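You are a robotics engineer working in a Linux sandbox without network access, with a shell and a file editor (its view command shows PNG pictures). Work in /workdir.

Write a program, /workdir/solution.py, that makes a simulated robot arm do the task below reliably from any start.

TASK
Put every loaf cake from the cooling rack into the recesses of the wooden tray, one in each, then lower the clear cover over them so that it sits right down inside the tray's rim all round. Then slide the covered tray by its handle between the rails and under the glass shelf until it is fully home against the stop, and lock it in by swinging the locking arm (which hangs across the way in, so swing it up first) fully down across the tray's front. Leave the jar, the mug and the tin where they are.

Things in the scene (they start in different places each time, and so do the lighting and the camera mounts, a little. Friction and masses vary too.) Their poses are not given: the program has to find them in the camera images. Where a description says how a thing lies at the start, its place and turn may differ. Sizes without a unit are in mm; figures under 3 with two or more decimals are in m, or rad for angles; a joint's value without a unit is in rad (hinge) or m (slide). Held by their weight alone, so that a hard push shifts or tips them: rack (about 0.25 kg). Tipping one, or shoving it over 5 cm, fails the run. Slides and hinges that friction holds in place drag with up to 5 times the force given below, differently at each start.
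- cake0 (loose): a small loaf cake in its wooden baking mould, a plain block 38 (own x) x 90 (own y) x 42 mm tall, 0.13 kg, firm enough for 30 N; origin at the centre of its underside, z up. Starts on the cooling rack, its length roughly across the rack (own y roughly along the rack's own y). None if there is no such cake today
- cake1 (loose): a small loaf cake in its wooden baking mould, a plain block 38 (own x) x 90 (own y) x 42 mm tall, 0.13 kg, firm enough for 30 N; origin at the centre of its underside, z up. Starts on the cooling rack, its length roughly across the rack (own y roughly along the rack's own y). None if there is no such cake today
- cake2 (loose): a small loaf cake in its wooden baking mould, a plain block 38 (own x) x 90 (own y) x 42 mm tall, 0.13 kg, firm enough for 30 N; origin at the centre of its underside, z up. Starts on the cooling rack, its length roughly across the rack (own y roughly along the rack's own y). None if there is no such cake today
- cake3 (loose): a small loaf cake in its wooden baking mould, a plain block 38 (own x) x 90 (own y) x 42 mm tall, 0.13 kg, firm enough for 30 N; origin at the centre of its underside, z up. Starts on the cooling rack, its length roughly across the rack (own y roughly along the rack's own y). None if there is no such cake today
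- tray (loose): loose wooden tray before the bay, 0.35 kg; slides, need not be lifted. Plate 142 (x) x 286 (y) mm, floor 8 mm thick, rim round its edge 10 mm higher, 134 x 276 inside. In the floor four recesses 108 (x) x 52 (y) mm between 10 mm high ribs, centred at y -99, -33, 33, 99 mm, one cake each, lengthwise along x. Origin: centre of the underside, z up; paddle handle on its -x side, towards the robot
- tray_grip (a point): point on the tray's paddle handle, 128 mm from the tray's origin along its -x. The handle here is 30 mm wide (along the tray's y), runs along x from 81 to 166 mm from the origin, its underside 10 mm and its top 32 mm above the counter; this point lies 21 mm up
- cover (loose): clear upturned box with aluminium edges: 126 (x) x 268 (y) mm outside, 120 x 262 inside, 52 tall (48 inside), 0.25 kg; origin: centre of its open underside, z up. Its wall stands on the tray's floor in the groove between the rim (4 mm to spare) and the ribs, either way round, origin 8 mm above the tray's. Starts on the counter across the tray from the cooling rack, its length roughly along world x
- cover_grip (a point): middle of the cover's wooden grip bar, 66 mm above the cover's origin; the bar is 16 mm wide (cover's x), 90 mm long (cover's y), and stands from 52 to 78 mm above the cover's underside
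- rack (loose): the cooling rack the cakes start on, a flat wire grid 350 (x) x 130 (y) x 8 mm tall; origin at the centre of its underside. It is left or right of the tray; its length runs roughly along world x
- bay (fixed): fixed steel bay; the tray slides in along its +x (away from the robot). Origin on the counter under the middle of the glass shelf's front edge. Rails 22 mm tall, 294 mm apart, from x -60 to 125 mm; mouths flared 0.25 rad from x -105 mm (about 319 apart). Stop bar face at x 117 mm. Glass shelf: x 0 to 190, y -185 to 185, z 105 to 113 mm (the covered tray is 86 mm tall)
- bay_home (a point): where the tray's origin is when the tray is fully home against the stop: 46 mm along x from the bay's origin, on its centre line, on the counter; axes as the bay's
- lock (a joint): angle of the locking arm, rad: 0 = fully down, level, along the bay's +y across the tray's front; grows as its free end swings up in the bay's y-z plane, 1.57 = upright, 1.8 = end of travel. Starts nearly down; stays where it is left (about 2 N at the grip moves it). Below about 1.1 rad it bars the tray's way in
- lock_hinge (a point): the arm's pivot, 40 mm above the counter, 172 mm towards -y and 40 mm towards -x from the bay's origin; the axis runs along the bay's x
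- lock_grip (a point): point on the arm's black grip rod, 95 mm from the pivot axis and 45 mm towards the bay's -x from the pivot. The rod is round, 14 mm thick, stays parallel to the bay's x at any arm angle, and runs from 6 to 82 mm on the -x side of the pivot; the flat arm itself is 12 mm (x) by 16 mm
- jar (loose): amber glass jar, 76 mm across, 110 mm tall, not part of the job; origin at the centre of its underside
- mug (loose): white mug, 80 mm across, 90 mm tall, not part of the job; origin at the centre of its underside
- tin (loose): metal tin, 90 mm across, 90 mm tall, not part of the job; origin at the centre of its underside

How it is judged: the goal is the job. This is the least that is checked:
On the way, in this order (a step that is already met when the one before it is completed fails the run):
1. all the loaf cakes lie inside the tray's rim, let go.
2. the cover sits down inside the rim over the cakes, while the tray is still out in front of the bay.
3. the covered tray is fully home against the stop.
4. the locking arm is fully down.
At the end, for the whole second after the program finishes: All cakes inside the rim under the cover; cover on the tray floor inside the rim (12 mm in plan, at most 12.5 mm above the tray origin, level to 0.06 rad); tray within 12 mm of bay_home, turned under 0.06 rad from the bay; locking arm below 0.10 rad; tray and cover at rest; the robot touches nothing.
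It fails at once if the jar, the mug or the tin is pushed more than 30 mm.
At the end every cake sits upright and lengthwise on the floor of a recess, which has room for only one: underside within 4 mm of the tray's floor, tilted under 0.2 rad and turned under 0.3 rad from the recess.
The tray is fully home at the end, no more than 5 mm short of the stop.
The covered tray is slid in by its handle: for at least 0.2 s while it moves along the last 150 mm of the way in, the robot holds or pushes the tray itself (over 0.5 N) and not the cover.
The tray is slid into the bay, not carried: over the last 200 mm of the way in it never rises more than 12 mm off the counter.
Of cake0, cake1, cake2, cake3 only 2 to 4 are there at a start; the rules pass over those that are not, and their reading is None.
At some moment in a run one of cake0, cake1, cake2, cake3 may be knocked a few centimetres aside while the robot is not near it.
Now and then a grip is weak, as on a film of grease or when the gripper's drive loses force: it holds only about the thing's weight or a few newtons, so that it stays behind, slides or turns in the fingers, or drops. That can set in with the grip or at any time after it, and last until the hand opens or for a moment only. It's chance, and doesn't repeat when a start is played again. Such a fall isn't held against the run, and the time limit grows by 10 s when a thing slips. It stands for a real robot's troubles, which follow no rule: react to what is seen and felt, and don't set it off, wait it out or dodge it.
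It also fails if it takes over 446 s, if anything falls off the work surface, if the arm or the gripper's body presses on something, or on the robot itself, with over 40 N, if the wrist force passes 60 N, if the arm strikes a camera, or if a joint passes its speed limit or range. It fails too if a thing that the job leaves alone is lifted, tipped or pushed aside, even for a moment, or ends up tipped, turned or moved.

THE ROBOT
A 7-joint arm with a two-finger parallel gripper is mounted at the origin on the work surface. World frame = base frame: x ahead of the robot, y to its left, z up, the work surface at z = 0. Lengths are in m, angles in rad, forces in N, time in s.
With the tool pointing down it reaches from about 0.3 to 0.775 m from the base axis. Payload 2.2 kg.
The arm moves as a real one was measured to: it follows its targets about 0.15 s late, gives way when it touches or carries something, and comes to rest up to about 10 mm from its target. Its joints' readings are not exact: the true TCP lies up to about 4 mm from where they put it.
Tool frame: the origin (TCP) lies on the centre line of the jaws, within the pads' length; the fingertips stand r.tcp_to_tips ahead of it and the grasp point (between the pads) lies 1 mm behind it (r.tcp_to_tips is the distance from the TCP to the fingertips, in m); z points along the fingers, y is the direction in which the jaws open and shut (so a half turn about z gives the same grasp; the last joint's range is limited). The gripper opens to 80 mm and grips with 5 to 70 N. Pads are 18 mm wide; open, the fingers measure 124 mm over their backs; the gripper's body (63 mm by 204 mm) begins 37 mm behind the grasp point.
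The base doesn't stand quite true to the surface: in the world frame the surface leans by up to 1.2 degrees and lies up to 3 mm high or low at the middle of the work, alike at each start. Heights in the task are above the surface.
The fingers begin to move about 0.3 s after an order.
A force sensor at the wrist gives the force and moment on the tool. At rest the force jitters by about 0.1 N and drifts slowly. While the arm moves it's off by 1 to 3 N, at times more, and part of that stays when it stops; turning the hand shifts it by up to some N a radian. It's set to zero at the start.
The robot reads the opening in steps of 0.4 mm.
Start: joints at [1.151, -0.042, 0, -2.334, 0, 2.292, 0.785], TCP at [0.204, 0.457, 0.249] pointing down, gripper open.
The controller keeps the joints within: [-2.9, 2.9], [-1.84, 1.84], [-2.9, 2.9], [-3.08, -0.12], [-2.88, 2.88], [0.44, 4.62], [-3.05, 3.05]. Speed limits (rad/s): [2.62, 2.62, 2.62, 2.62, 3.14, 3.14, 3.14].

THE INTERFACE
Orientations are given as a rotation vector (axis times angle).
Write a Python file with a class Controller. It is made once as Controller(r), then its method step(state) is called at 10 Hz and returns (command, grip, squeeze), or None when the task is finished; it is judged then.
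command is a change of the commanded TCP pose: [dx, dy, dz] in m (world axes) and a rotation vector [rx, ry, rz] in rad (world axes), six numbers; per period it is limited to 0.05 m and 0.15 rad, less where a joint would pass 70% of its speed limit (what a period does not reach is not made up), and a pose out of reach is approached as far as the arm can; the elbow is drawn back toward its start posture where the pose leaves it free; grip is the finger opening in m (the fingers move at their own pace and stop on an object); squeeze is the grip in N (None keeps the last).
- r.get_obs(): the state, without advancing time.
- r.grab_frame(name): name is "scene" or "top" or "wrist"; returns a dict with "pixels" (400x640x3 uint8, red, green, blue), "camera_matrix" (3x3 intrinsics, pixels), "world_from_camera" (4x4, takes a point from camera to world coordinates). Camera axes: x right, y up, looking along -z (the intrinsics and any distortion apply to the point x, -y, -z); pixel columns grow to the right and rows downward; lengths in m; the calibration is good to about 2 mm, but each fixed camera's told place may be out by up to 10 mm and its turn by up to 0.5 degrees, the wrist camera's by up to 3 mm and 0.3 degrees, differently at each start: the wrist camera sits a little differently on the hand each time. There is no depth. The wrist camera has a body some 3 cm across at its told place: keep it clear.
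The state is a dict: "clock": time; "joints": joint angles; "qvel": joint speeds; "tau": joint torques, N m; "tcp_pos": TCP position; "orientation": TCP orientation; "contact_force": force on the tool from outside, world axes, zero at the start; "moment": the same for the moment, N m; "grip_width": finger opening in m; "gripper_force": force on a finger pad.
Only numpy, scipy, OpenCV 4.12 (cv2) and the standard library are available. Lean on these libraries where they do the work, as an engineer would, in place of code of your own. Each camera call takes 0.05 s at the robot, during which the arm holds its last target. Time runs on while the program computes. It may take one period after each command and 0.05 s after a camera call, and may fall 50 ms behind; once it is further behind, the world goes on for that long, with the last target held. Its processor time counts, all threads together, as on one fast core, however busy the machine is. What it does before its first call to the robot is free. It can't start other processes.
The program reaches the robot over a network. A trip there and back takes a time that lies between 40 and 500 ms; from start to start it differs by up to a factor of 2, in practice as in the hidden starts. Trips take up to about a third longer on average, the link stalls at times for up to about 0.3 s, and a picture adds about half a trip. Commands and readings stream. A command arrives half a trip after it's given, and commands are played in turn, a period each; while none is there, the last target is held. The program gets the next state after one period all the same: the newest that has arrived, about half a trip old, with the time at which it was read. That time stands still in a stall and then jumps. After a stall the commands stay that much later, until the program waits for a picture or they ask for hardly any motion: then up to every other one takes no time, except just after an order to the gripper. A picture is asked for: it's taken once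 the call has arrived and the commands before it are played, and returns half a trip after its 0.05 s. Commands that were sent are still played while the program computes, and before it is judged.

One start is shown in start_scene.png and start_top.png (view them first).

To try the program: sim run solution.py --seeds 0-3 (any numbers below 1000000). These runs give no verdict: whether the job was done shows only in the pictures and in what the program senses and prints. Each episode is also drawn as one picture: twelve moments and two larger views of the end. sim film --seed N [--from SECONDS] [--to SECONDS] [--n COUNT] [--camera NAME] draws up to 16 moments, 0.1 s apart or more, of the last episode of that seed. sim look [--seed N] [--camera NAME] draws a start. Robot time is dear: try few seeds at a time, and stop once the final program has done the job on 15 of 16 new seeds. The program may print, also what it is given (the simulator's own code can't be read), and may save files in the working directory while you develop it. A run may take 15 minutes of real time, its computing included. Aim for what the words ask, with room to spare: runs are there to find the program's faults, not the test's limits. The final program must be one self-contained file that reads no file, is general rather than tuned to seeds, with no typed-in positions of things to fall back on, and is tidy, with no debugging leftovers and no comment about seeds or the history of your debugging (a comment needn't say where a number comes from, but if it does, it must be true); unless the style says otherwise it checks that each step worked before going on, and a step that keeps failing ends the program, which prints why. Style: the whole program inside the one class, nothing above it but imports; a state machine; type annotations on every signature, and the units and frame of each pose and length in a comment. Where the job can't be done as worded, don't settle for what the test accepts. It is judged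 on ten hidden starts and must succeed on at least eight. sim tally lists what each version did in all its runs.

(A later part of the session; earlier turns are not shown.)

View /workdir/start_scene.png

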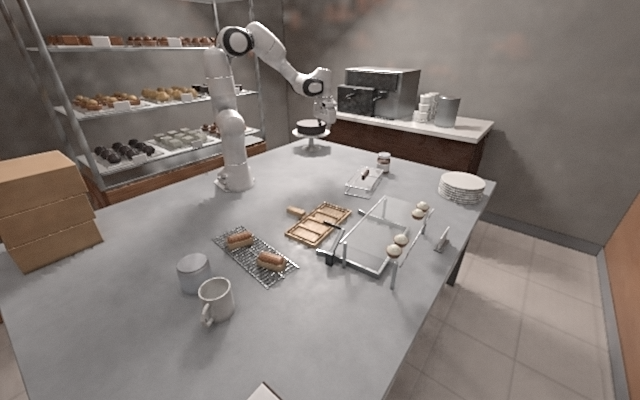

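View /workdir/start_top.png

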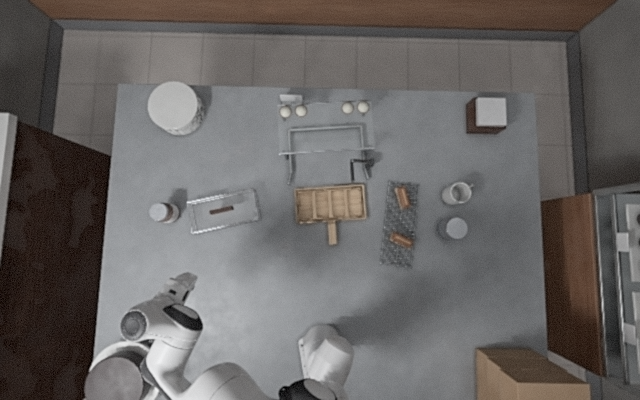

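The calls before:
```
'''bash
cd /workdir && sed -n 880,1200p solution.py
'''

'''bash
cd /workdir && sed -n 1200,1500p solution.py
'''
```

```text

    def _wrist_turn(self, hand: np.ndarray) -> float:
        """Roughly how far the last joint is from mid-range at the hand pose."""
        return abs(self._vector(hand)[5] - np.arctan2(hand[1, 3], hand[0, 3]) - self.MID_TURN)

    def _can_turn_to(self, hand: np.ndarray) -> bool:
        return self._wrist_turn(hand) < self.MAX_TURN

    def _nearer_way_round(self, hand: np.ndarray) -> np.ndarray:
        """The hand pose, or that half a turn about z from it, whichever the wrist gets to sooner."""
        options = filter(self._can_turn_to, (hand, hand @ self._pose(yaw=np.pi)))
        return min(options, key=lambda pose: abs(self._vector(pose)[5] - self.aim[5]))

    def _is_over_tray(self, pose: np.ndarray, cloud: np.ndarray) -> bool:
        points = self._apply(np.linalg.inv(self.tray) @ pose, cloud)    # tray frame
        return bool(np.any(np.all(np.abs(points[:, :2]) < (0.069, 0.141), axis=1)))

    def _tray_is_home(self) -> bool:
        x, y, _, _, _, yaw = self._vector(np.linalg.inv(self.bay) @ self.tray)
        return -0.003 < x - self.HOME_X < 0.008 and abs(y) < 0.008 and abs(yaw) < 0.04

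    # ------------------------------------------------------------------ finding things

    def _search_tray(self, view: View, near: np.ndarray, span: float) -> np.ndarray:
        """The tray's rough pose, within the span of the given place."""
        grid = self._grid(near, span + 0.18, 0.003)
        score, yaw = self._match_patch(self._plan_view(view, "warm", grid, self.RIM_Z), grid, (0.071, 0.143), 0.02,
                                       np.arange(-0.6, 0.6, 0.03))
        pose, strength = self._peaks(score, yaw, grid, self._within(grid, near, span), 1)[0]
        if strength < 8:
            raise self.Setback("the tray is not to be seen")
        return pose

    def _fit_tray(self, views: Sequence[View], lean: float = 1e-5) -> float:
        """Measures the tray's pose, and returns the share of its rim that fits in the worst of the views.

        The lean is how far the counter may yet be from level.
        """
        spread = np.array([0.01, 0.01, 0.0003 + lean / 2, lean, lean, 0.05])
        pose, fit = self._fit_pose(views, self._flat(self.tray), self.tray_parts, spread)
        if fit.matched[:len(views)].mean() < 0.4:
            raise self.Setback("the tray's outline does not fit the picture")
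        self.tray = pose
        return float(fit.matched[:len(views)].min())

    def _fit_mount(self, views: Sequence[View]) -> None:
        """Fits the wrist camera's mount along with the tray's pose, and lays the counter frame through the tray."""
        rim, cue = self.tray_parts[0]

        def nudge(values: np.ndarray) -> np.ndarray:
            """Camera frame. Turning the hand about z shows neither the camera's height on it nor its yaw."""
            x, y, roll, pitch = values[6:]
            return np.linalg.inv(self.mount) @ self._pose(x, y, 0.0, roll, pitch) @ self.mount

        def outlines(values: np.ndarray) -> list[np.ndarray]:
            points = self._apply(self.tray @ self._pose(*values[:6]), rim)
            return [self._project(view, points, nudge(values)) for view in views]

        spread = np.array([0.01, 0.01, 0.005, 0.02, 0.02, 0.05, 0.002, 0.002, 0.002, 0.002])
        fit = self._fit(outlines, [(view, cue) for view in views], spread)
        if fit.matched.min() < 0.5:
            raise self.Setback("the views of the tray disagree")
        self.mount_fix = self.mount_fix @ nudge(fit.values)
        tray = self.tray @ self._pose(*fit.values[:6])
        self.tray = self._flat(tray)
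        lean = tray @ np.linalg.inv(self.tray)
        self.aim = self._vector(np.linalg.inv(lean) @ self._pose(*self.aim))
        self.ground = self.ground @ lean

    def _find_bay(self, views: Sequence[View]) -> None:
        """Finds the bay by the tops of its rails, beyond the tray, and the locking arm on it."""
        near = self.tray @ self._pose(-self.LINE_UP_X)
        grid = self._grid(near, 0.26, 0.0015)
        edges = sum(self._edge_field(self._plan_view(view, "grey", grid, self.rails[0][0, 2]), 2.0) for view in views)
        yaws = self._vector(self.tray)[5] + np.arange(-0.3, 0.3, 0.015)
        scores = np.array([self._match_edges(edges, grid, [self._apply(self._pose(yaw=yaw), rail) for rail in self.rails])
                           for yaw in yaws])
        allowed = self._within(grid, near, 0.07)
        self.bay, _ = self._peaks(scores.max(axis=0), yaws[scores.argmax(axis=0)], grid, allowed, 1)[0]
        self._fit_lock(views, bay_too=True)

    def _fit_lock(self, views: Sequence[View], bay_too: bool = False) -> None:
        """Measures the locking arm's angle by its dark rod and, if so told, refines the bay's pose with it."""
        rails = self.rails if bay_too else []

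        def outlines(values: np.ndarray) -> list[np.ndarray]:
            bay = self.bay @ self._pose(*values[:6])
            parts = [self._apply(self._lock_frame(bay, self.lock + values[6]), self.rod)]
            parts += [self._apply(bay, rail) for rail in rails]
            return [self._project(view, points) for points in parts for view in views]

        def contrast(angle: float) -> float:
            rod = self._apply(self._lock_frame(self.bay, angle), self.rod)
            return sum(self._outline_contrast(view, rod, "dark") for view in views)

        self.lock = max(np.arange(-0.05, 1.85, 0.015), key=contrast)
        bay_spread = (0.005, 0.005, 0.0003, 1e-5, 1e-5, 0.02) if bay_too else (0.001, 0.0005, 1e-5, 1e-5, 1e-5, 0.002)
        sources = [(view, cue) for cue in ["dark"] + ["any"] * len(rails) for view in views]
        fit = self._fit(outlines, sources, np.append(bay_spread, 0.1), (4, 3, 2.5))
        if fit.matched[:len(views)].max() < 0.5 or (bay_too and fit.matched.mean() < 0.4):
            raise self.Setback("the bay and its locking arm do not fit the picture")
        self.lock += fit.values[6]
        if bay_too:
            self.bay = self.bay @ self._pose(*fit.values[:6])

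    def _cake_patches(self, view: View, cue: str, grid: np.ndarray, allowed: np.ndarray,
                      count: int) -> list[tuple[np.ndarray, float]]:
        """Rough poses and strengths of the patches that look most like a loaf in the cue."""
        plan = self._plan_view(view, cue, grid, self.RACK_TOP + self.CAKE_SIZE[2] - 0.006)
        score, yaw = self._match_patch(plan, grid, (0.042, 0.017), 0.012, np.arange(0.0, np.pi, 0.08))
        peaks = self._peaks(score, yaw, grid, allowed, count, (0.065, 0.034))
        return [(self._above(pose, self.RACK_TOP), strength) for pose, strength in peaks]

    def _take_stock(self, view: View) -> None:
        """Finds the cakes, the cover and the three round things in the top camera's view."""
        grid, reachable = self._counter_grid()
        aside = np.abs(grid[..., 1] - self.tray[1, 3]) > 0.17
        reachable &= aside
        patches = self._cake_patches(view, "warm", grid, reachable, 4)
        side = np.sign(patches[0][0][1, 3] - self.tray[1, 3])
        cakes = [pose for pose, strength in patches
                 if strength > 0.55 * patches[0][1] and np.sign(pose[1, 3] - self.tray[1, 3]) == side]
        if len(cakes) < 2:
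            raise self.Setback("fewer than two cakes are to be seen")
        self.cakes = cakes
        row = sorted((cake[:3, 3] for cake in cakes), key=lambda place: place[0])
        self.rack_spots = [self._pose(*place) for place in np.linspace(row[0], row[-1], 7)]

        edges = self._edge_field(self._plan_view(view, "grey", grid, 0.095), 1.0)
        score = np.max([self._match_edges(edges, grid, [self._circle(r, 0.0)]) for r in (0.038, 0.041, 0.045)], axis=0)
        free = aside & self._within(grid, np.eye(4), self.REACH[1] + 0.12)     # as far as the hand's body gets
        for cake in cakes:
            free &= ~self._within(grid, cake, 0.08)
        peaks = self._peaks(score, 0 * score, grid, free, 5, (0.06, 0.06))      # a round shadow may pass for one
        rounds = [pose for pose, strength in peaks if strength > 0.85 * peaks[2][1]]
        warm = self._plan_view(view, "warm", grid, 0.07) / (self._plan_view(view, "grey", grid, 0.07) + 1)
        jar = max(rounds, key=lambda pose: warm[self._within(grid, pose, 0.05)].max())
        self.bystanders = [self._apply(pose, self.jar_cloud if pose is jar else self.can_cloud) for pose in rounds]

        across = reachable & (np.sign(grid[..., 1] - self.tray[1, 3]) != side)
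        for pose in rounds:
            across &= ~self._within(grid, pose, 0.08)
        plan = self._plan_view(view, "red", grid, 0.075) + 0.3 * self._plan_view(view, "dark", grid, 0.075)
        bars = self._peaks(*self._match_patch(plan, grid, (0.045, 0.008), 0.014, np.arange(0.0, np.pi, 0.05)),
                           grid, across, 4, (0.06, 0.03))
        edges = self._edge_field(self._plan_view(view, "grey", grid, 0.045), 2.0)
        lid = self.cover_parts[1][0][[0, 1, 3, 2]]

        def likeness(bar: tuple[np.ndarray, float]) -> float:
            """A bar's strength, weighted by how well the cover's edges show round it."""
            outline = self._match_edges(edges, grid, [lid @ bar[0][:3, :3].T])
            return bar[1] * outline[self._within(grid, bar[0], 0.012)].max()

        self.cover = self.cover_start = max(bars, key=likeness)[0]

    def _recount_cakes(self, view: View) -> None:
        """Finds again, in the top camera's view, the cakes that are not where they were thought to be."""
        grid, reachable = self._counter_grid()
        allowed = reachable & ~self._within(grid, self.cover, 0.04)
        for cloud in self.bystanders:
            allowed &= ~self._within(grid, self._pose(*cloud.mean(axis=0)), 0.055)
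        found = [pose for pose, _ in self._cake_patches(view, "red", grid, allowed, len(self.cakes))]
        gaps = np.array([[self._distance(old, new) for new in found] for old in self.cakes])
        for i, j in zip(*linear_sum_assignment(np.sqrt(gaps))):
            if gaps[i, j] > 0.015:
                self.cakes[i] = found[j]

    def _find_cakes(self, views: Sequence[View], near: np.ndarray) -> set[int]:
        """Measures the cakes that are in full view round the given place; returns which they are."""
        grid = self._grid(near, 0.22, 0.002)
        patches = self._cake_patches(views[0], "red", grid, self._within(grid, near, 0.17), len(self.cakes))
        fits = [self._fit_cake(views, pose) for pose, strength in patches if strength > 10]
        found = [pose for pose in fits if pose is not None]
        if not found:
            return set()
        gaps = np.array([[self._distance(old, new) for new in found] for old in self.cakes])
        rows, columns = linear_sum_assignment(np.sqrt(gaps))
        for i, j in zip(rows, columns):
            self.cakes[i] = found[j]
        return set(rows)

    def _fit_cake(self, views: Sequence[View], guess: np.ndarray) -> np.ndarray | None:
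        """The pose of the cake near the guess, upright or on either side; None if no such pose fits the pictures."""
        def fitted(start: np.ndarray) -> tuple[float, np.ndarray]:
            pose, fit = self._fit_by_spine(views, start, self._parts_of(start))
            return fit.matched[:2 * len(views)].mean() * (fit.visible[:len(views)].min() > 0.9), pose

        options = [fitted(guess)]
        if options[0][0] < 0.85:    # on its side, it shows the loaf as a strip along one edge
            strip = self._search_strip(views, guess, 0.025, "red", (0.040, 0.007), 0.034, np.arange(0.0, 0.025, 0.006))
            options += [fitted(strip @ self._pose(yaw=yaw) @ self._pose(y=-0.012) @ self.on_side) for yaw in (0.0, np.pi)]
        share, pose = max(options, key=lambda option: option[0])
        return pose if share > 0.55 else None

    def _fit_cover(self, views: Sequence[View]) -> None:
        """Measures the pose of the cover, which may lean on the tray or the cakes after a fall."""
        found = self._search_strip(views, self.cover, 0.1, "bar", (0.045, 0.008), 0.072, np.arange(0.0, 0.06, 0.01))
        fits = [self._fit_by_spine(views, guess, self.cover_parts) for guess in (self.cover, found)]
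        pose, fit = max(fits, key=lambda option: option[1].matched.mean())
        if fit.matched[:len(views)].mean() < 0.65:
            raise self.Setback("the cover does not fit the pictures")
        self.cover = pose

    def _search_strip(self, views: Sequence[View], near: np.ndarray, span: float, cue: str, half: tuple[float, float],
                      rise: float, heights: np.ndarray) -> np.ndarray:
        """Rough pose, at one of the heights, of a thing that bears a strip of the half sides the rise above its origin."""
        grid = self._grid(near, span + 0.06, 0.002)
        yaws = self._vector(near)[5] + np.arange(-0.7, 0.7, 0.05)
        guesses = []
        for height in heights:      # the views agree on the strip only at its true height
            plan = np.min([self._plan_view(view, cue, grid, height + rise) for view in views], axis=0)
            score, yaw = self._match_patch(plan, grid, half, 0.012, yaws)
            pose, strength = self._peaks(score, yaw, grid, self._within(grid, near, span), 1)[0]
            guesses.append((strength, self._above(pose, height)))
        return max(guesses, key=lambda option: option[0])[1]

    def _fit_in_hand(self, parts: Sequence[tuple[np.ndarray, str]]) -> None:
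        """Measures how the carried thing sits in the fingers, between which it can slide down and swing."""
        view = self._picture()
        hand = np.linalg.inv(self.ground) @ view.camera @ np.linalg.inv(self.mount)
        parts = [(self._apply(self.in_hand, points), cue) for points, cue in parts]     # hand frame
        pose, fit = self._fit_pose([view], hand, parts, np.array([0.0002, 0.001, 0.003, 0.005, 0.05, 0.01]))
        if fit.matched[:2].mean() < 0.45:
            raise self.Setback("it has slipped or turned in the fingers")
        self.in_hand = np.linalg.inv(hand) @ pose @ self.in_hand

    # ------------------------------------------------------------------ pictures

    def _look(self, pose: np.ndarray) -> Generator[np.ndarray, None, View]:
        """Takes a wrist picture from the hand pose, or from near it while a state keeps failing."""
        failures = self.failures[self.state]
        aside = self._pose(y=0.02 * (-1) ** failures, z=0.008 * failures) if failures else np.eye(4)    # hand frame
        self.opening = self.FULL_OPENING
        yield from self._travel(pose @ aside)
        yield from self._wait(0.3)
        return self._picture()

    def _look_twice(self, pose: np.ndarray, side: float) -> Generator[np.ndarray, None, list[View]]:
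        """Takes a wrist picture from so far to either side of the hand pose, the nearer first."""
        stands = sorted((pose @ self._pose(y=y) for y in (-side, side)), key=lambda p: self._distance(p, self._pose(*self.aim)))
        return [(yield from self._look(stands[0])), (yield from self._look(stands[1]))]

    def _picture(self) -> View:
        frame = self.robot.grab_frame("wrist")
        self.obs = self.robot.get_obs()
        return self._view(frame, True)

    def _view(self, frame: dict[str, Any], on_wrist: bool) -> View:
        """Splits a picture into cues, each of which is high on some part that is looked for."""
        red, green, blue = cv2.split(self._balanced(frame["pixels"]))
        grey = 0.3 * red + 0.59 * green + 0.11 * blue
        redness = 2.5 * (red - green - self.wood_hue.get(on_wrist, 0.75) * (green - blue))    # nil on wood and steel
        metal = grey - 2 * (red - blue)
        bar = redness - 0.7 * (np.minimum(grey, 170) - 120)     # capped, or the ground beside a glint would seem dark
        cues = {"grey": grey, "dark": -grey, "warm": red - blue, "red": redness, "bar": bar,
                "metal": metal, "not metal": -metal}
        view = self.View(frame["camera_matrix"], frame["world_from_camera"], cues, on_wrist)
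        if on_wrist:
            hand = np.linalg.inv(self.ground) @ view.camera @ np.linalg.inv(self.mount)
            hidden = np.zeros(grey.shape, np.uint8)
            for low, high in self._hand_blocks(self.obs["grip_width"])[:4]:
                corners = self._project(view, self._apply(hand, self._box(*zip(low, high))))
                cv2.fillConvexPoly(hidden, cv2.convexHull(corners.astype(np.int32)), 1)
            hidden = cv2.dilate(hidden, np.ones((13, 13), np.uint8)) > 0
            for image in cues.values():
                image[hidden] = np.nan
        return view

    @staticmethod
    def _balanced(pixels: np.ndarray) -> np.ndarray:
        """The picture scaled so that its colourless parts are a neutral grey of level 120."""
        sample = pixels[::4, ::4].reshape(-1, 3).astype(np.float32) + 1
        warmth = np.abs(np.log(sample[:, 0] / sample[:, 2]))
        neutral = sample[(warmth <= max(0.15, np.quantile(warmth, 0.1)))]
        tint = np.median(neutral / neutral.mean(axis=1, keepdims=True), axis=0)
        return (pixels * (120 / (tint * np.median(sample)))).astype(np.float32)

    def _learn_wood(self, frame: dict[str, Any], on_wrist: bool, tray: np.ndarray) -> None:
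        """Notes the hue of the empty tray in this camera."""
        points = self._apply(tray, self.tray_cloud * (0.7, 0.7, 1.0))
        height, width, _ = frame["pixels"].shape
        columns, rows = np.clip(self._project(self._view(frame, on_wrist), points), 0, (width - 1, height - 1)).astype(int).T
        red, green, blue = np.median(self._balanced(frame["pixels"])[rows, columns], axis=0)
        self.wood_hue[on_wrist] = float((red - green) / max(green - blue, 1.0))

    def _project(self, view: View, points: np.ndarray, nudge: np.ndarray = np.eye(4)) -> np.ndarray:
        """Pixels of points in the counter frame; nudge is a further turn and shift of the camera, in its own frame."""
        camera = np.linalg.inv(self.ground) @ view.camera
        camera = camera @ self.mount_fix @ nudge if view.on_wrist else self.top_fix @ camera
        local = (points - camera[:3, 3]) @ camera[:3, :3] * (1, -1, -1)
        return (local / np.maximum(local[..., 2:], 0.01))[..., :2] * np.diag(view.intrinsics)[:2] + view.intrinsics[:2, 2]

    # ------------------------------------------------------------------ rough search, in plan

    @staticmethod
    def _grid(centre: np.ndarray, span: float, pitch: float) -> np.ndarray:
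        """x and y of a square grid on the counter that reaches the span from the pose; x grows down its rows."""
        steps = np.arange(-span, span, pitch)
        return np.stack(np.meshgrid(steps, steps, indexing="ij"), axis=2) + centre[:2, 3]

    def _counter_grid(self) -> tuple[np.ndarray, np.ndarray]:
        """A grid over the counter ahead of the robot, and which of its places the hand can reach."""
        grid = self._grid(np.eye(4), self.REACH[1] + 0.05, 0.003)
        grid = grid[(grid[:, 0, 0] > 0.23) & (grid[:, 0, 0] < self.REACH[1])]
        radius = np.linalg.norm(grid, axis=2)
        return grid, (radius > self.REACH[0]) & (radius < self.REACH[1])

    @staticmethod
    def _within(grid: np.ndarray, centre: np.ndarray, radius: float) -> np.ndarray:
        return np.linalg.norm(grid - centre[:2, 3], axis=2) < radius

    def _plan_view(self, view: View, cue: str, grid: np.ndarray, height: float) -> np.ndarray:
        """A cue as it falls on the grid, laid at the height; NaN where it is out of sight."""
        pixels = self._project(view, np.dstack([grid, np.full(grid.shape[:2], height)]))
        return cv2.remap(view.cues[cue], pixels.astype(np.float32), None, cv2.INTER_LINEAR, borderValue=np.nan)

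    @staticmethod
    def _match_patch(plan: np.ndarray, grid: np.ndarray, half: tuple[float, float], band: float,
                     yaws: np.ndarray) -> tuple[np.ndarray, np.ndarray]:
        """How far a rectangle of the half sides stands out from a band round it, at each place, and at which yaw."""
        pitch = grid[1, 0, 0] - grid[0, 0, 0]
```

```text
        pitch = grid[1, 0, 0] - grid[0, 0, 0]
        size = int((np.hypot(*half) + band) / pitch) + 2
        x, y = np.mgrid[-size:size + 1, -size:size + 1] * pitch
        plan = np.nan_to_num(plan)
        scores = []
        for yaw in yaws:
            outside = np.maximum(np.abs(x * np.cos(yaw) + y * np.sin(yaw)) - half[0],
                                 np.abs(y * np.cos(yaw) - x * np.sin(yaw)) - half[1])
            patch = np.clip(0.5 - outside / pitch, 0, 1)
            rim = np.clip(0.5 - (outside - band) / pitch, 0, 1) - patch
            scores.append(cv2.filter2D(plan, -1, (patch / patch.sum() - rim / rim.sum()).astype(np.float32)))
        return np.max(scores, axis=0), yaws[np.argmax(scores, axis=0)]

    @staticmethod
    def _edge_field(plan: np.ndarray, noise: float) -> np.ndarray:
        """Complex image whose angle is twice the gradient's, and whose size nears 1 for gradients above the noise."""
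        along_x, along_y = np.gradient(cv2.GaussianBlur(plan, (0, 0), 0.9))
        gradient = np.nan_to_num(along_x + 1j * along_y)
        return gradient ** 2 / (np.abs(gradient) ** 2 + noise ** 2)

    @staticmethod
    def _match_edges(field: np.ndarray, grid: np.ndarray, polygons: Sequence[np.ndarray]) -> np.ndarray:
        """How well the polygons' sides lie along edges, with their origin at each place of the grid."""
        pitch = grid[1, 0, 0] - grid[0, 0, 0]
        size = int(np.abs(np.vstack(polygons)[:, :2]).max() / pitch) + 2
        kernel = np.zeros((2 * size + 1, 2 * size + 1), np.complex64)
        for polygon in polygons:
            for a, b in zip(polygon[:, :2] / pitch, np.roll(polygon[:, :2], 1, axis=0) / pitch):
                cells = np.round(np.linspace(a, b, int(np.linalg.norm(b - a)) + 1)).astype(int) + size
                kernel[tuple(cells.T)] = -np.exp(2j * np.arctan2(*(b - a)[::-1]))
        kernel /= np.abs(kernel).sum()
        return sum(cv2.filter2D(part(field).astype(np.float32), -1, part(kernel).copy()) for part in (np.real, np.imag))

    def _peaks(self, score: np.ndarray, yaw: np.ndarray, grid: np.ndarray, allowed: np.ndarray, count: int,
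               spacing: tuple[float, float] = (0.0, 0.0)) -> list[tuple[np.ndarray, float]]:
        """Poses on the counter and scores of the best allowed places, the spacing apart along or across each other."""
        peaks = []
        for _ in range(count):
            cell = np.unravel_index(np.where(allowed, score, -np.inf).argmax(), score.shape)
            pose = self._pose(*grid[cell], yaw=yaw[cell])
            peaks.append((pose, float(score[cell])))
            allowed = allowed & np.any(np.abs((grid - grid[cell]) @ pose[:2, :2]) > spacing, axis=2)
        return peaks

    # ------------------------------------------------------------------ fine fit, of outlines to edges

    def _fit_by_spine(self, views: Sequence[View], guess: np.ndarray,
                      parts: Sequence[tuple[np.ndarray, str]]) -> tuple[np.ndarray, Fit]:
        """Fits a thing's first part, a narrow one along its top; then the shift along and the roll about it; then the whole."""
        guess, _ = self._fit_pose(views, guess, parts[:1], np.array([0.01, 0.01, 0.01, 0.005, 0.1, 0.1]))
        guess = self._sharpest(views, [guess @ self._pose(x) for x in np.linspace(-0.024, 0.024, 33)], parts[:1])
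        spine = self._pose(*parts[0][0].mean(axis=0))   # the thing's frame
        rolled = [guess @ spine @ self._pose(roll=roll) @ np.linalg.inv(spine) for roll in np.linspace(-0.6, 0.6, 41)]
        return self._fit_pose(views, self._sharpest(views, rolled, parts[1:]), parts, self.SMALL_SPREAD, (5, 3, 2.5))

    def _sharpest(self, views: Sequence[View], poses: Sequence[np.ndarray],
                  parts: Sequence[tuple[np.ndarray, str]]) -> np.ndarray:
        """The one of a thing's poses at which its parts' outlines lie on the strongest edges."""
        return max(poses, key=lambda pose: sum(self._outline_contrast(view, self._apply(pose, points), cue)
                                               for points, cue in parts for view in views))

    def _fit_pose(self, views: Sequence[View], guess: np.ndarray, parts: Sequence[tuple[np.ndarray, str]],
                  spread: np.ndarray, reaches: Sequence[float] = (14, 8, 4, 2.5, 2.5)) -> tuple[np.ndarray, Fit]:
        """The pose of a thing made of convex parts; spread is a pose vector in its frame: how far off the guess may be."""
        def outlines(values: np.ndarray) -> list[np.ndarray]:
            pose = guess @ self._pose(*values)
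            return [self._project(view, self._apply(pose, points)) for points, _ in parts for view in views]

        fit = self._fit(outlines, [(view, cue) for _, cue in parts for view in views], spread, reaches)
        return guess @ self._pose(*fit.values), fit

    def _fit(self, outlines: Callable[[np.ndarray], list[np.ndarray]], sources: Sequence[tuple[View, str]],
             spread: np.ndarray, reaches: Sequence[float] = (14, 8, 4, 2.5, 2.5)) -> Fit:
        """Fits parameters, near nil within their spread, so that the convex hulls of outlines(parameters) lie on edges.

        Each outline has its view and cue among the sources; edges are sought within each reach (pixels) in turn.
        """
        values = np.zeros(len(spread))
        for reach in reaches:
            samples = []
            for pixels, (view, cue) in zip(outlines(values), sources):
                weights, normals = self._hull_samples(pixels)
                shift, visible = self._nearest_edges(view, cue, weights @ pixels, normals, reach)
                samples.append((weights, normals, np.sum(weights @ pixels * normals, axis=1) + shift, visible))

            def misses(trial: np.ndarray) -> list[np.ndarray]:
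                return [np.sum(weights @ pixels * normals, axis=1) - edge
                        for pixels, (weights, normals, edge, _) in zip(outlines(trial), samples)]

            def residuals(scaled: np.ndarray) -> np.ndarray:
                miss = np.nan_to_num(np.concatenate(misses(scaled * spread))) / max(reach / 4, 0.5)
                return np.concatenate([0.7 * np.sign(miss) * np.sqrt(np.log1p(miss ** 2)), scaled])   # Cauchy loss

            values = least_squares(residuals, values / spread, max_nfev=6).x * spread
        visible = [sample[3] for sample in samples]
        matched = [np.sum(np.abs(miss) < 1.2) / max(seen.sum(), 10) for miss, seen in zip(misses(values), visible)]
        return self.Fit(values, np.array(matched), np.array([seen.mean() for seen in visible]))

    @staticmethod
    def _hull_samples(pixels: np.ndarray) -> tuple[np.ndarray, np.ndarray]:
        """Points about 3 pixels apart round the pixels' convex hull, as weights of the pixels, and the outward normals."""
        first = cv2.convexHull(pixels.astype(np.float32), returnPoints=False).ravel()
        second = np.roll(first, -1)
        sides = pixels[second] - pixels[first]
        lengths = np.linalg.norm(sides, axis=1) + 1e-9
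        quotas = np.sqrt(lengths) * np.minimum(lengths / 6, 1)      # short sides fix the length, so they get more than their part
        ends = np.cumsum(quotas)
        along = np.linspace(0, ends[-1], int(np.clip(lengths.sum() / 3, 8, 600)) + 2)[1:-1]
        side = np.searchsorted(ends, along)
        off_corners = np.maximum(1 - 4 / lengths, 0.3)
        share = (0.5 + ((ends[side] - along) / quotas[side] - 0.5) * off_corners[side])[:, None]
        corners = np.eye(len(pixels))
        normals = (sides / lengths[:, None])[side, ::-1] * (1, -1)
        return share * corners[first[side]] + (1 - share) * corners[second[side]], normals

    @staticmethod
    def _edge_strength(view: View, cue: str, points: np.ndarray, normals: np.ndarray, shifts: np.ndarray) -> np.ndarray:
        """How steeply the cue falls outwards, at shifts (half a pixel apart) along each point's normal."""
        shifts = np.concatenate([[shifts[0] - 0.5], shifts, [shifts[-1] + 0.5]])
        lines = points[:, None] + shifts[:, None] * normals[:, None]
        tangents = (normals[:, ::-1] * (1, -1))[:, None]

        def fall(name: str) -> np.ndarray:
            profile = np.mean([cv2.remap(view.cues[name], (lines + side * tangents).astype(np.float32), None,
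                                         cv2.INTER_LINEAR, borderValue=np.nan) for side in (-1, 0, 1)], axis=0)
            return profile[:, :-2] - profile[:, 2:]

        if cue in ("grey", "dark"):
            return fall(cue)
        sharp = np.abs(fall("grey"))
        if cue == "any":
            return sharp
        return np.sqrt(np.maximum(fall(cue), 0) * (sharp + 4))     # colour is blurred, so brightness places the edge

    def _nearest_edges(self, view: View, cue: str, points: np.ndarray, normals: np.ndarray,
                       reach: float) -> tuple[np.ndarray, np.ndarray]:
        """Pixels along each normal to the best edge within reach (NaN for none), and which points are in sight."""
        shifts = np.arange(-reach, reach + 0.25, 0.5)
        strength = self._edge_strength(view, cue, points, normals, shifts)
        visible = np.isfinite(strength).all(axis=1)
        strength = np.nan_to_num(strength)
        best = np.argmax(strength * np.exp(-0.5 * (shifts / reach) ** 2), axis=1)
        inner = np.clip(best, 1, len(shifts) - 2)
        before, peak, after = np.take_along_axis(strength, inner[:, None] + (-1, 0, 1), axis=1).T
        vertex = np.clip(0.25 * (before - after) / np.minimum(before - 2 * peak + after, -1e-6), -0.5, 0.5)
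        return np.where(visible & (best == inner) & (peak > 3.0), shifts[inner] + vertex, np.nan), visible

    def _outline_contrast(self, view: View, points: np.ndarray, cue: str) -> float:
        """Mean steepness, capped, of the cue's fall across the outline of a convex part with these corners."""
        pixels = self._project(view, points)
        weights, normals = self._hull_samples(pixels)
        strength = self._edge_strength(view, cue, weights @ pixels, normals, np.arange(-1.5, 1.75, 0.5))
        return float(np.clip(np.nan_to_num(strength).max(axis=1), 0, 10).mean())

    # ------------------------------------------------------------------ geometry

    def _build_models(self) -> None:
        """Shapes, each in its thing's frame: parts (corners and cue) to fit, and point clouds to keep clear of."""
        box, cloud = self._box, self._cloud
        loaf = np.vstack([self._rounded(0.0424, 0.0172, 0.0114, 0.0266), self._rounded(0.0405, 0.0152, 0.0098, 0.0374)])
        mould = box((-0.045, 0.045), (-0.019, 0.019), (0.0, 0.0262))
        self.cake_parts = [(box((-0.0307, 0.0307), (-0.0021, 0.0021), (0.042,)), "grey"),       # stripe along the top
                           (loaf, "red"), (np.vstack([loaf, mould[1::2]]), "any")]              # a recess hides the mould's foot
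        self.held_cake_parts = self.cake_parts + [(np.vstack([loaf, mould]), "any")]
        dome = np.vstack([self._rounded(*ring) for ring in ((0.0424, 0.0172, 0.0114, 0.0266), (0.0405, 0.0152, 0.0098, 0.035),
                                                            (0.036, 0.010, 0.008, 0.0395))])      # the loaf seen from the side
        self.tumbled_parts = [(dome, "red"), (mould, "any")]
        self.on_side = self._pose(0.0, -0.021, 0.019, roll=-np.pi / 2)  # the cake, in the frame of the face it lies on
        self.cake_block = box((-0.045, 0.045), (-0.019, 0.019), (0.0, 0.042))
        self.cake_cloud = cloud(self.cake_block)

        rim = box((-0.071, 0.071), (-0.143, 0.143), (self.RIM_Z,))
        self.tray_parts = [(rim, "warm"), (box((-0.166, -0.081), (-0.015, 0.015), (0.010, 0.031)), "warm")]
        self.tray_cloud = np.vstack([cloud(rim), cloud(box((-0.166, -0.081), (-0.015, 0.015), (0.032,)))])

        bar = np.vstack([self._rounded(0.044, 0.0076, 0.002, z) for z in (0.052, 0.076)])
        lid = box((-0.134, 0.134), (-0.063, 0.063), (0.052,))
        self.cover_parts = [(bar, "bar"), (lid, "metal"),      # outer and inner side of the top's aluminium edge
                            (box((-0.131, 0.131), (-0.060, 0.060), (0.052,)), "not metal")]
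        self.cover_block = box((-0.134, 0.134), (-0.063, 0.063), (0.0, 0.052))
        self.cover_cloud = np.vstack([cloud(lid, 0.015), cloud(bar)])

        straight = np.array([(-0.060, 0.147, 0.022), (0.020, 0.147, 0.022), (0.020, 0.157, 0.022), (-0.060, 0.157, 0.022)])
        mouth = np.array([(-0.106, 0.1595, 0.022), (-0.061, 0.148, 0.022), (-0.059, 0.156, 0.022), (-0.104, 0.1675, 0.022)])
        self.rails = [top * (1, side, 1) for top in (straight, mouth) for side in (1, -1)]      # their top faces
        self.bay_cloud = np.vstack([cloud(rail) for rail in self.rails]
                                   + [cloud(box((0.0, 0.03), (-0.185, 0.185), (0.105, 0.113))),        # shelf's front
                                      cloud(box((-0.055, -0.025), (-0.2, -0.16), (0.03, 0.06)))])      # hinge post

        # The lock's frame has its origin at the hinge, x as the bay's and y along the arm.
        ring = self._circle(self.ROD_WIDTH / 2, 0.0)[:, (2, 0, 1)]
        self.rod = np.vstack([ring + (x, self.LOCK_RADIUS, 0.0) for x in (-0.082, -0.006)])
        self.lock_cloud = np.vstack([cloud(self.rod), cloud(box((-0.006, 0.006), (0.0, 0.103), (-0.008, 0.008)))])

        # The round things, widened by the top camera's error; the mug and the tin are taken as one size.
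        self.jar_cloud = np.vstack([self._circle(r, z) for r in (0.02, 0.046) for z in (0.04, 0.065, 0.09, 0.11)])
        self.can_cloud = np.vstack([self._circle(r, z) for r in (0.025, 0.052) for z in (0.04, 0.065, 0.09)])

    def _lock_frame(self, bay: np.ndarray, angle: float) -> np.ndarray:
        return bay @ self._pose(*self.HINGE, roll=angle)

    @staticmethod
    def _box(xs: Sequence[float], ys: Sequence[float], zs: Sequence[float]) -> np.ndarray:
        return np.array(list(itertools.product(xs, ys, zs)))

    @staticmethod
    def _bounds(points: np.ndarray) -> np.ndarray:
        return np.array([points.min(axis=0), points.max(axis=0)])

    def _cloud(self, points: np.ndarray, pitch: float = 0.012) -> np.ndarray:
        """Points at most the pitch apart that fill the given points' bounding box."""
        axes = [np.linspace(low, high, int(np.ceil((high - low) / pitch)) + 1) for low, high in self._bounds(points).T]
        return self._box(*axes)

    @staticmethod
    def _circle(radius: float, z: float, count: int = 24) -> np.ndarray:
        angles = (np.arange(count) + 0.5) * 2 * np.pi / count
        return np.column_stack([radius * np.cos(angles), radius * np.sin(angles), np.full(count, z)])

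    def _rounded(self, half_x: float, half_y: float, radius: float, z: float) -> np.ndarray:
        """Outline of a level rectangle with rounded corners."""
        circle = self._circle(radius, z)
        return circle + np.sign(circle) * (half_x - radius, half_y - radius, 0.0)

    @staticmethod
    def _pose(x: float = 0.0, y: float = 0.0, z: float = 0.0, roll: float = 0.0, pitch: float = 0.0,
              yaw: float = 0.0) -> np.ndarray:
        pose = np.eye(4)
        pose[:3, :3] = Rotation.from_euler("xyz", (roll, pitch, yaw)).as_matrix()
        pose[:3, 3] = x, y, z
        return pose

    def _vector(self, pose: np.ndarray) -> np.ndarray:
        """The pose vector, its yaw wound as the hand's would be at that place."""
        roll, pitch, yaw = Rotation.from_matrix(pose[:3, :3]).as_euler("xyz")
        middle = np.arctan2(pose[1, 3], abs(pose[0, 3])) + self.MID_TURN
        return np.array([*pose[:3, 3], roll, pitch, middle + (yaw - middle + np.pi) % (2 * np.pi) - np.pi])

    def _above(self, pose: np.ndarray, height: float) -> np.ndarray:
        """The level pose at the height, with the given one's place and yaw."""
        return self._pose(*pose[:2, 3], height, yaw=np.arctan2(pose[1, 0], pose[0, 0]))

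    def _raised(self, pose: np.ndarray, height: float) -> np.ndarray:
        """The pose moved straight up or down to the height."""
        return self._pose(z=height - pose[2, 3]) @ pose

    def _flat(self, pose: np.ndarray) -> np.ndarray:
        return self._above(pose, 0.0)

    @staticmethod
    def _distance(a: np.ndarray, b: np.ndarray) -> float:
        """Distance in plan between two poses."""
        return float(np.linalg.norm((a - b)[:2, 3]))

    @staticmethod
    def _apply(pose: np.ndarray, points: np.ndarray) -> np.ndarray:
        return points @ pose[:3, :3].T + pose[:3, 3]
```

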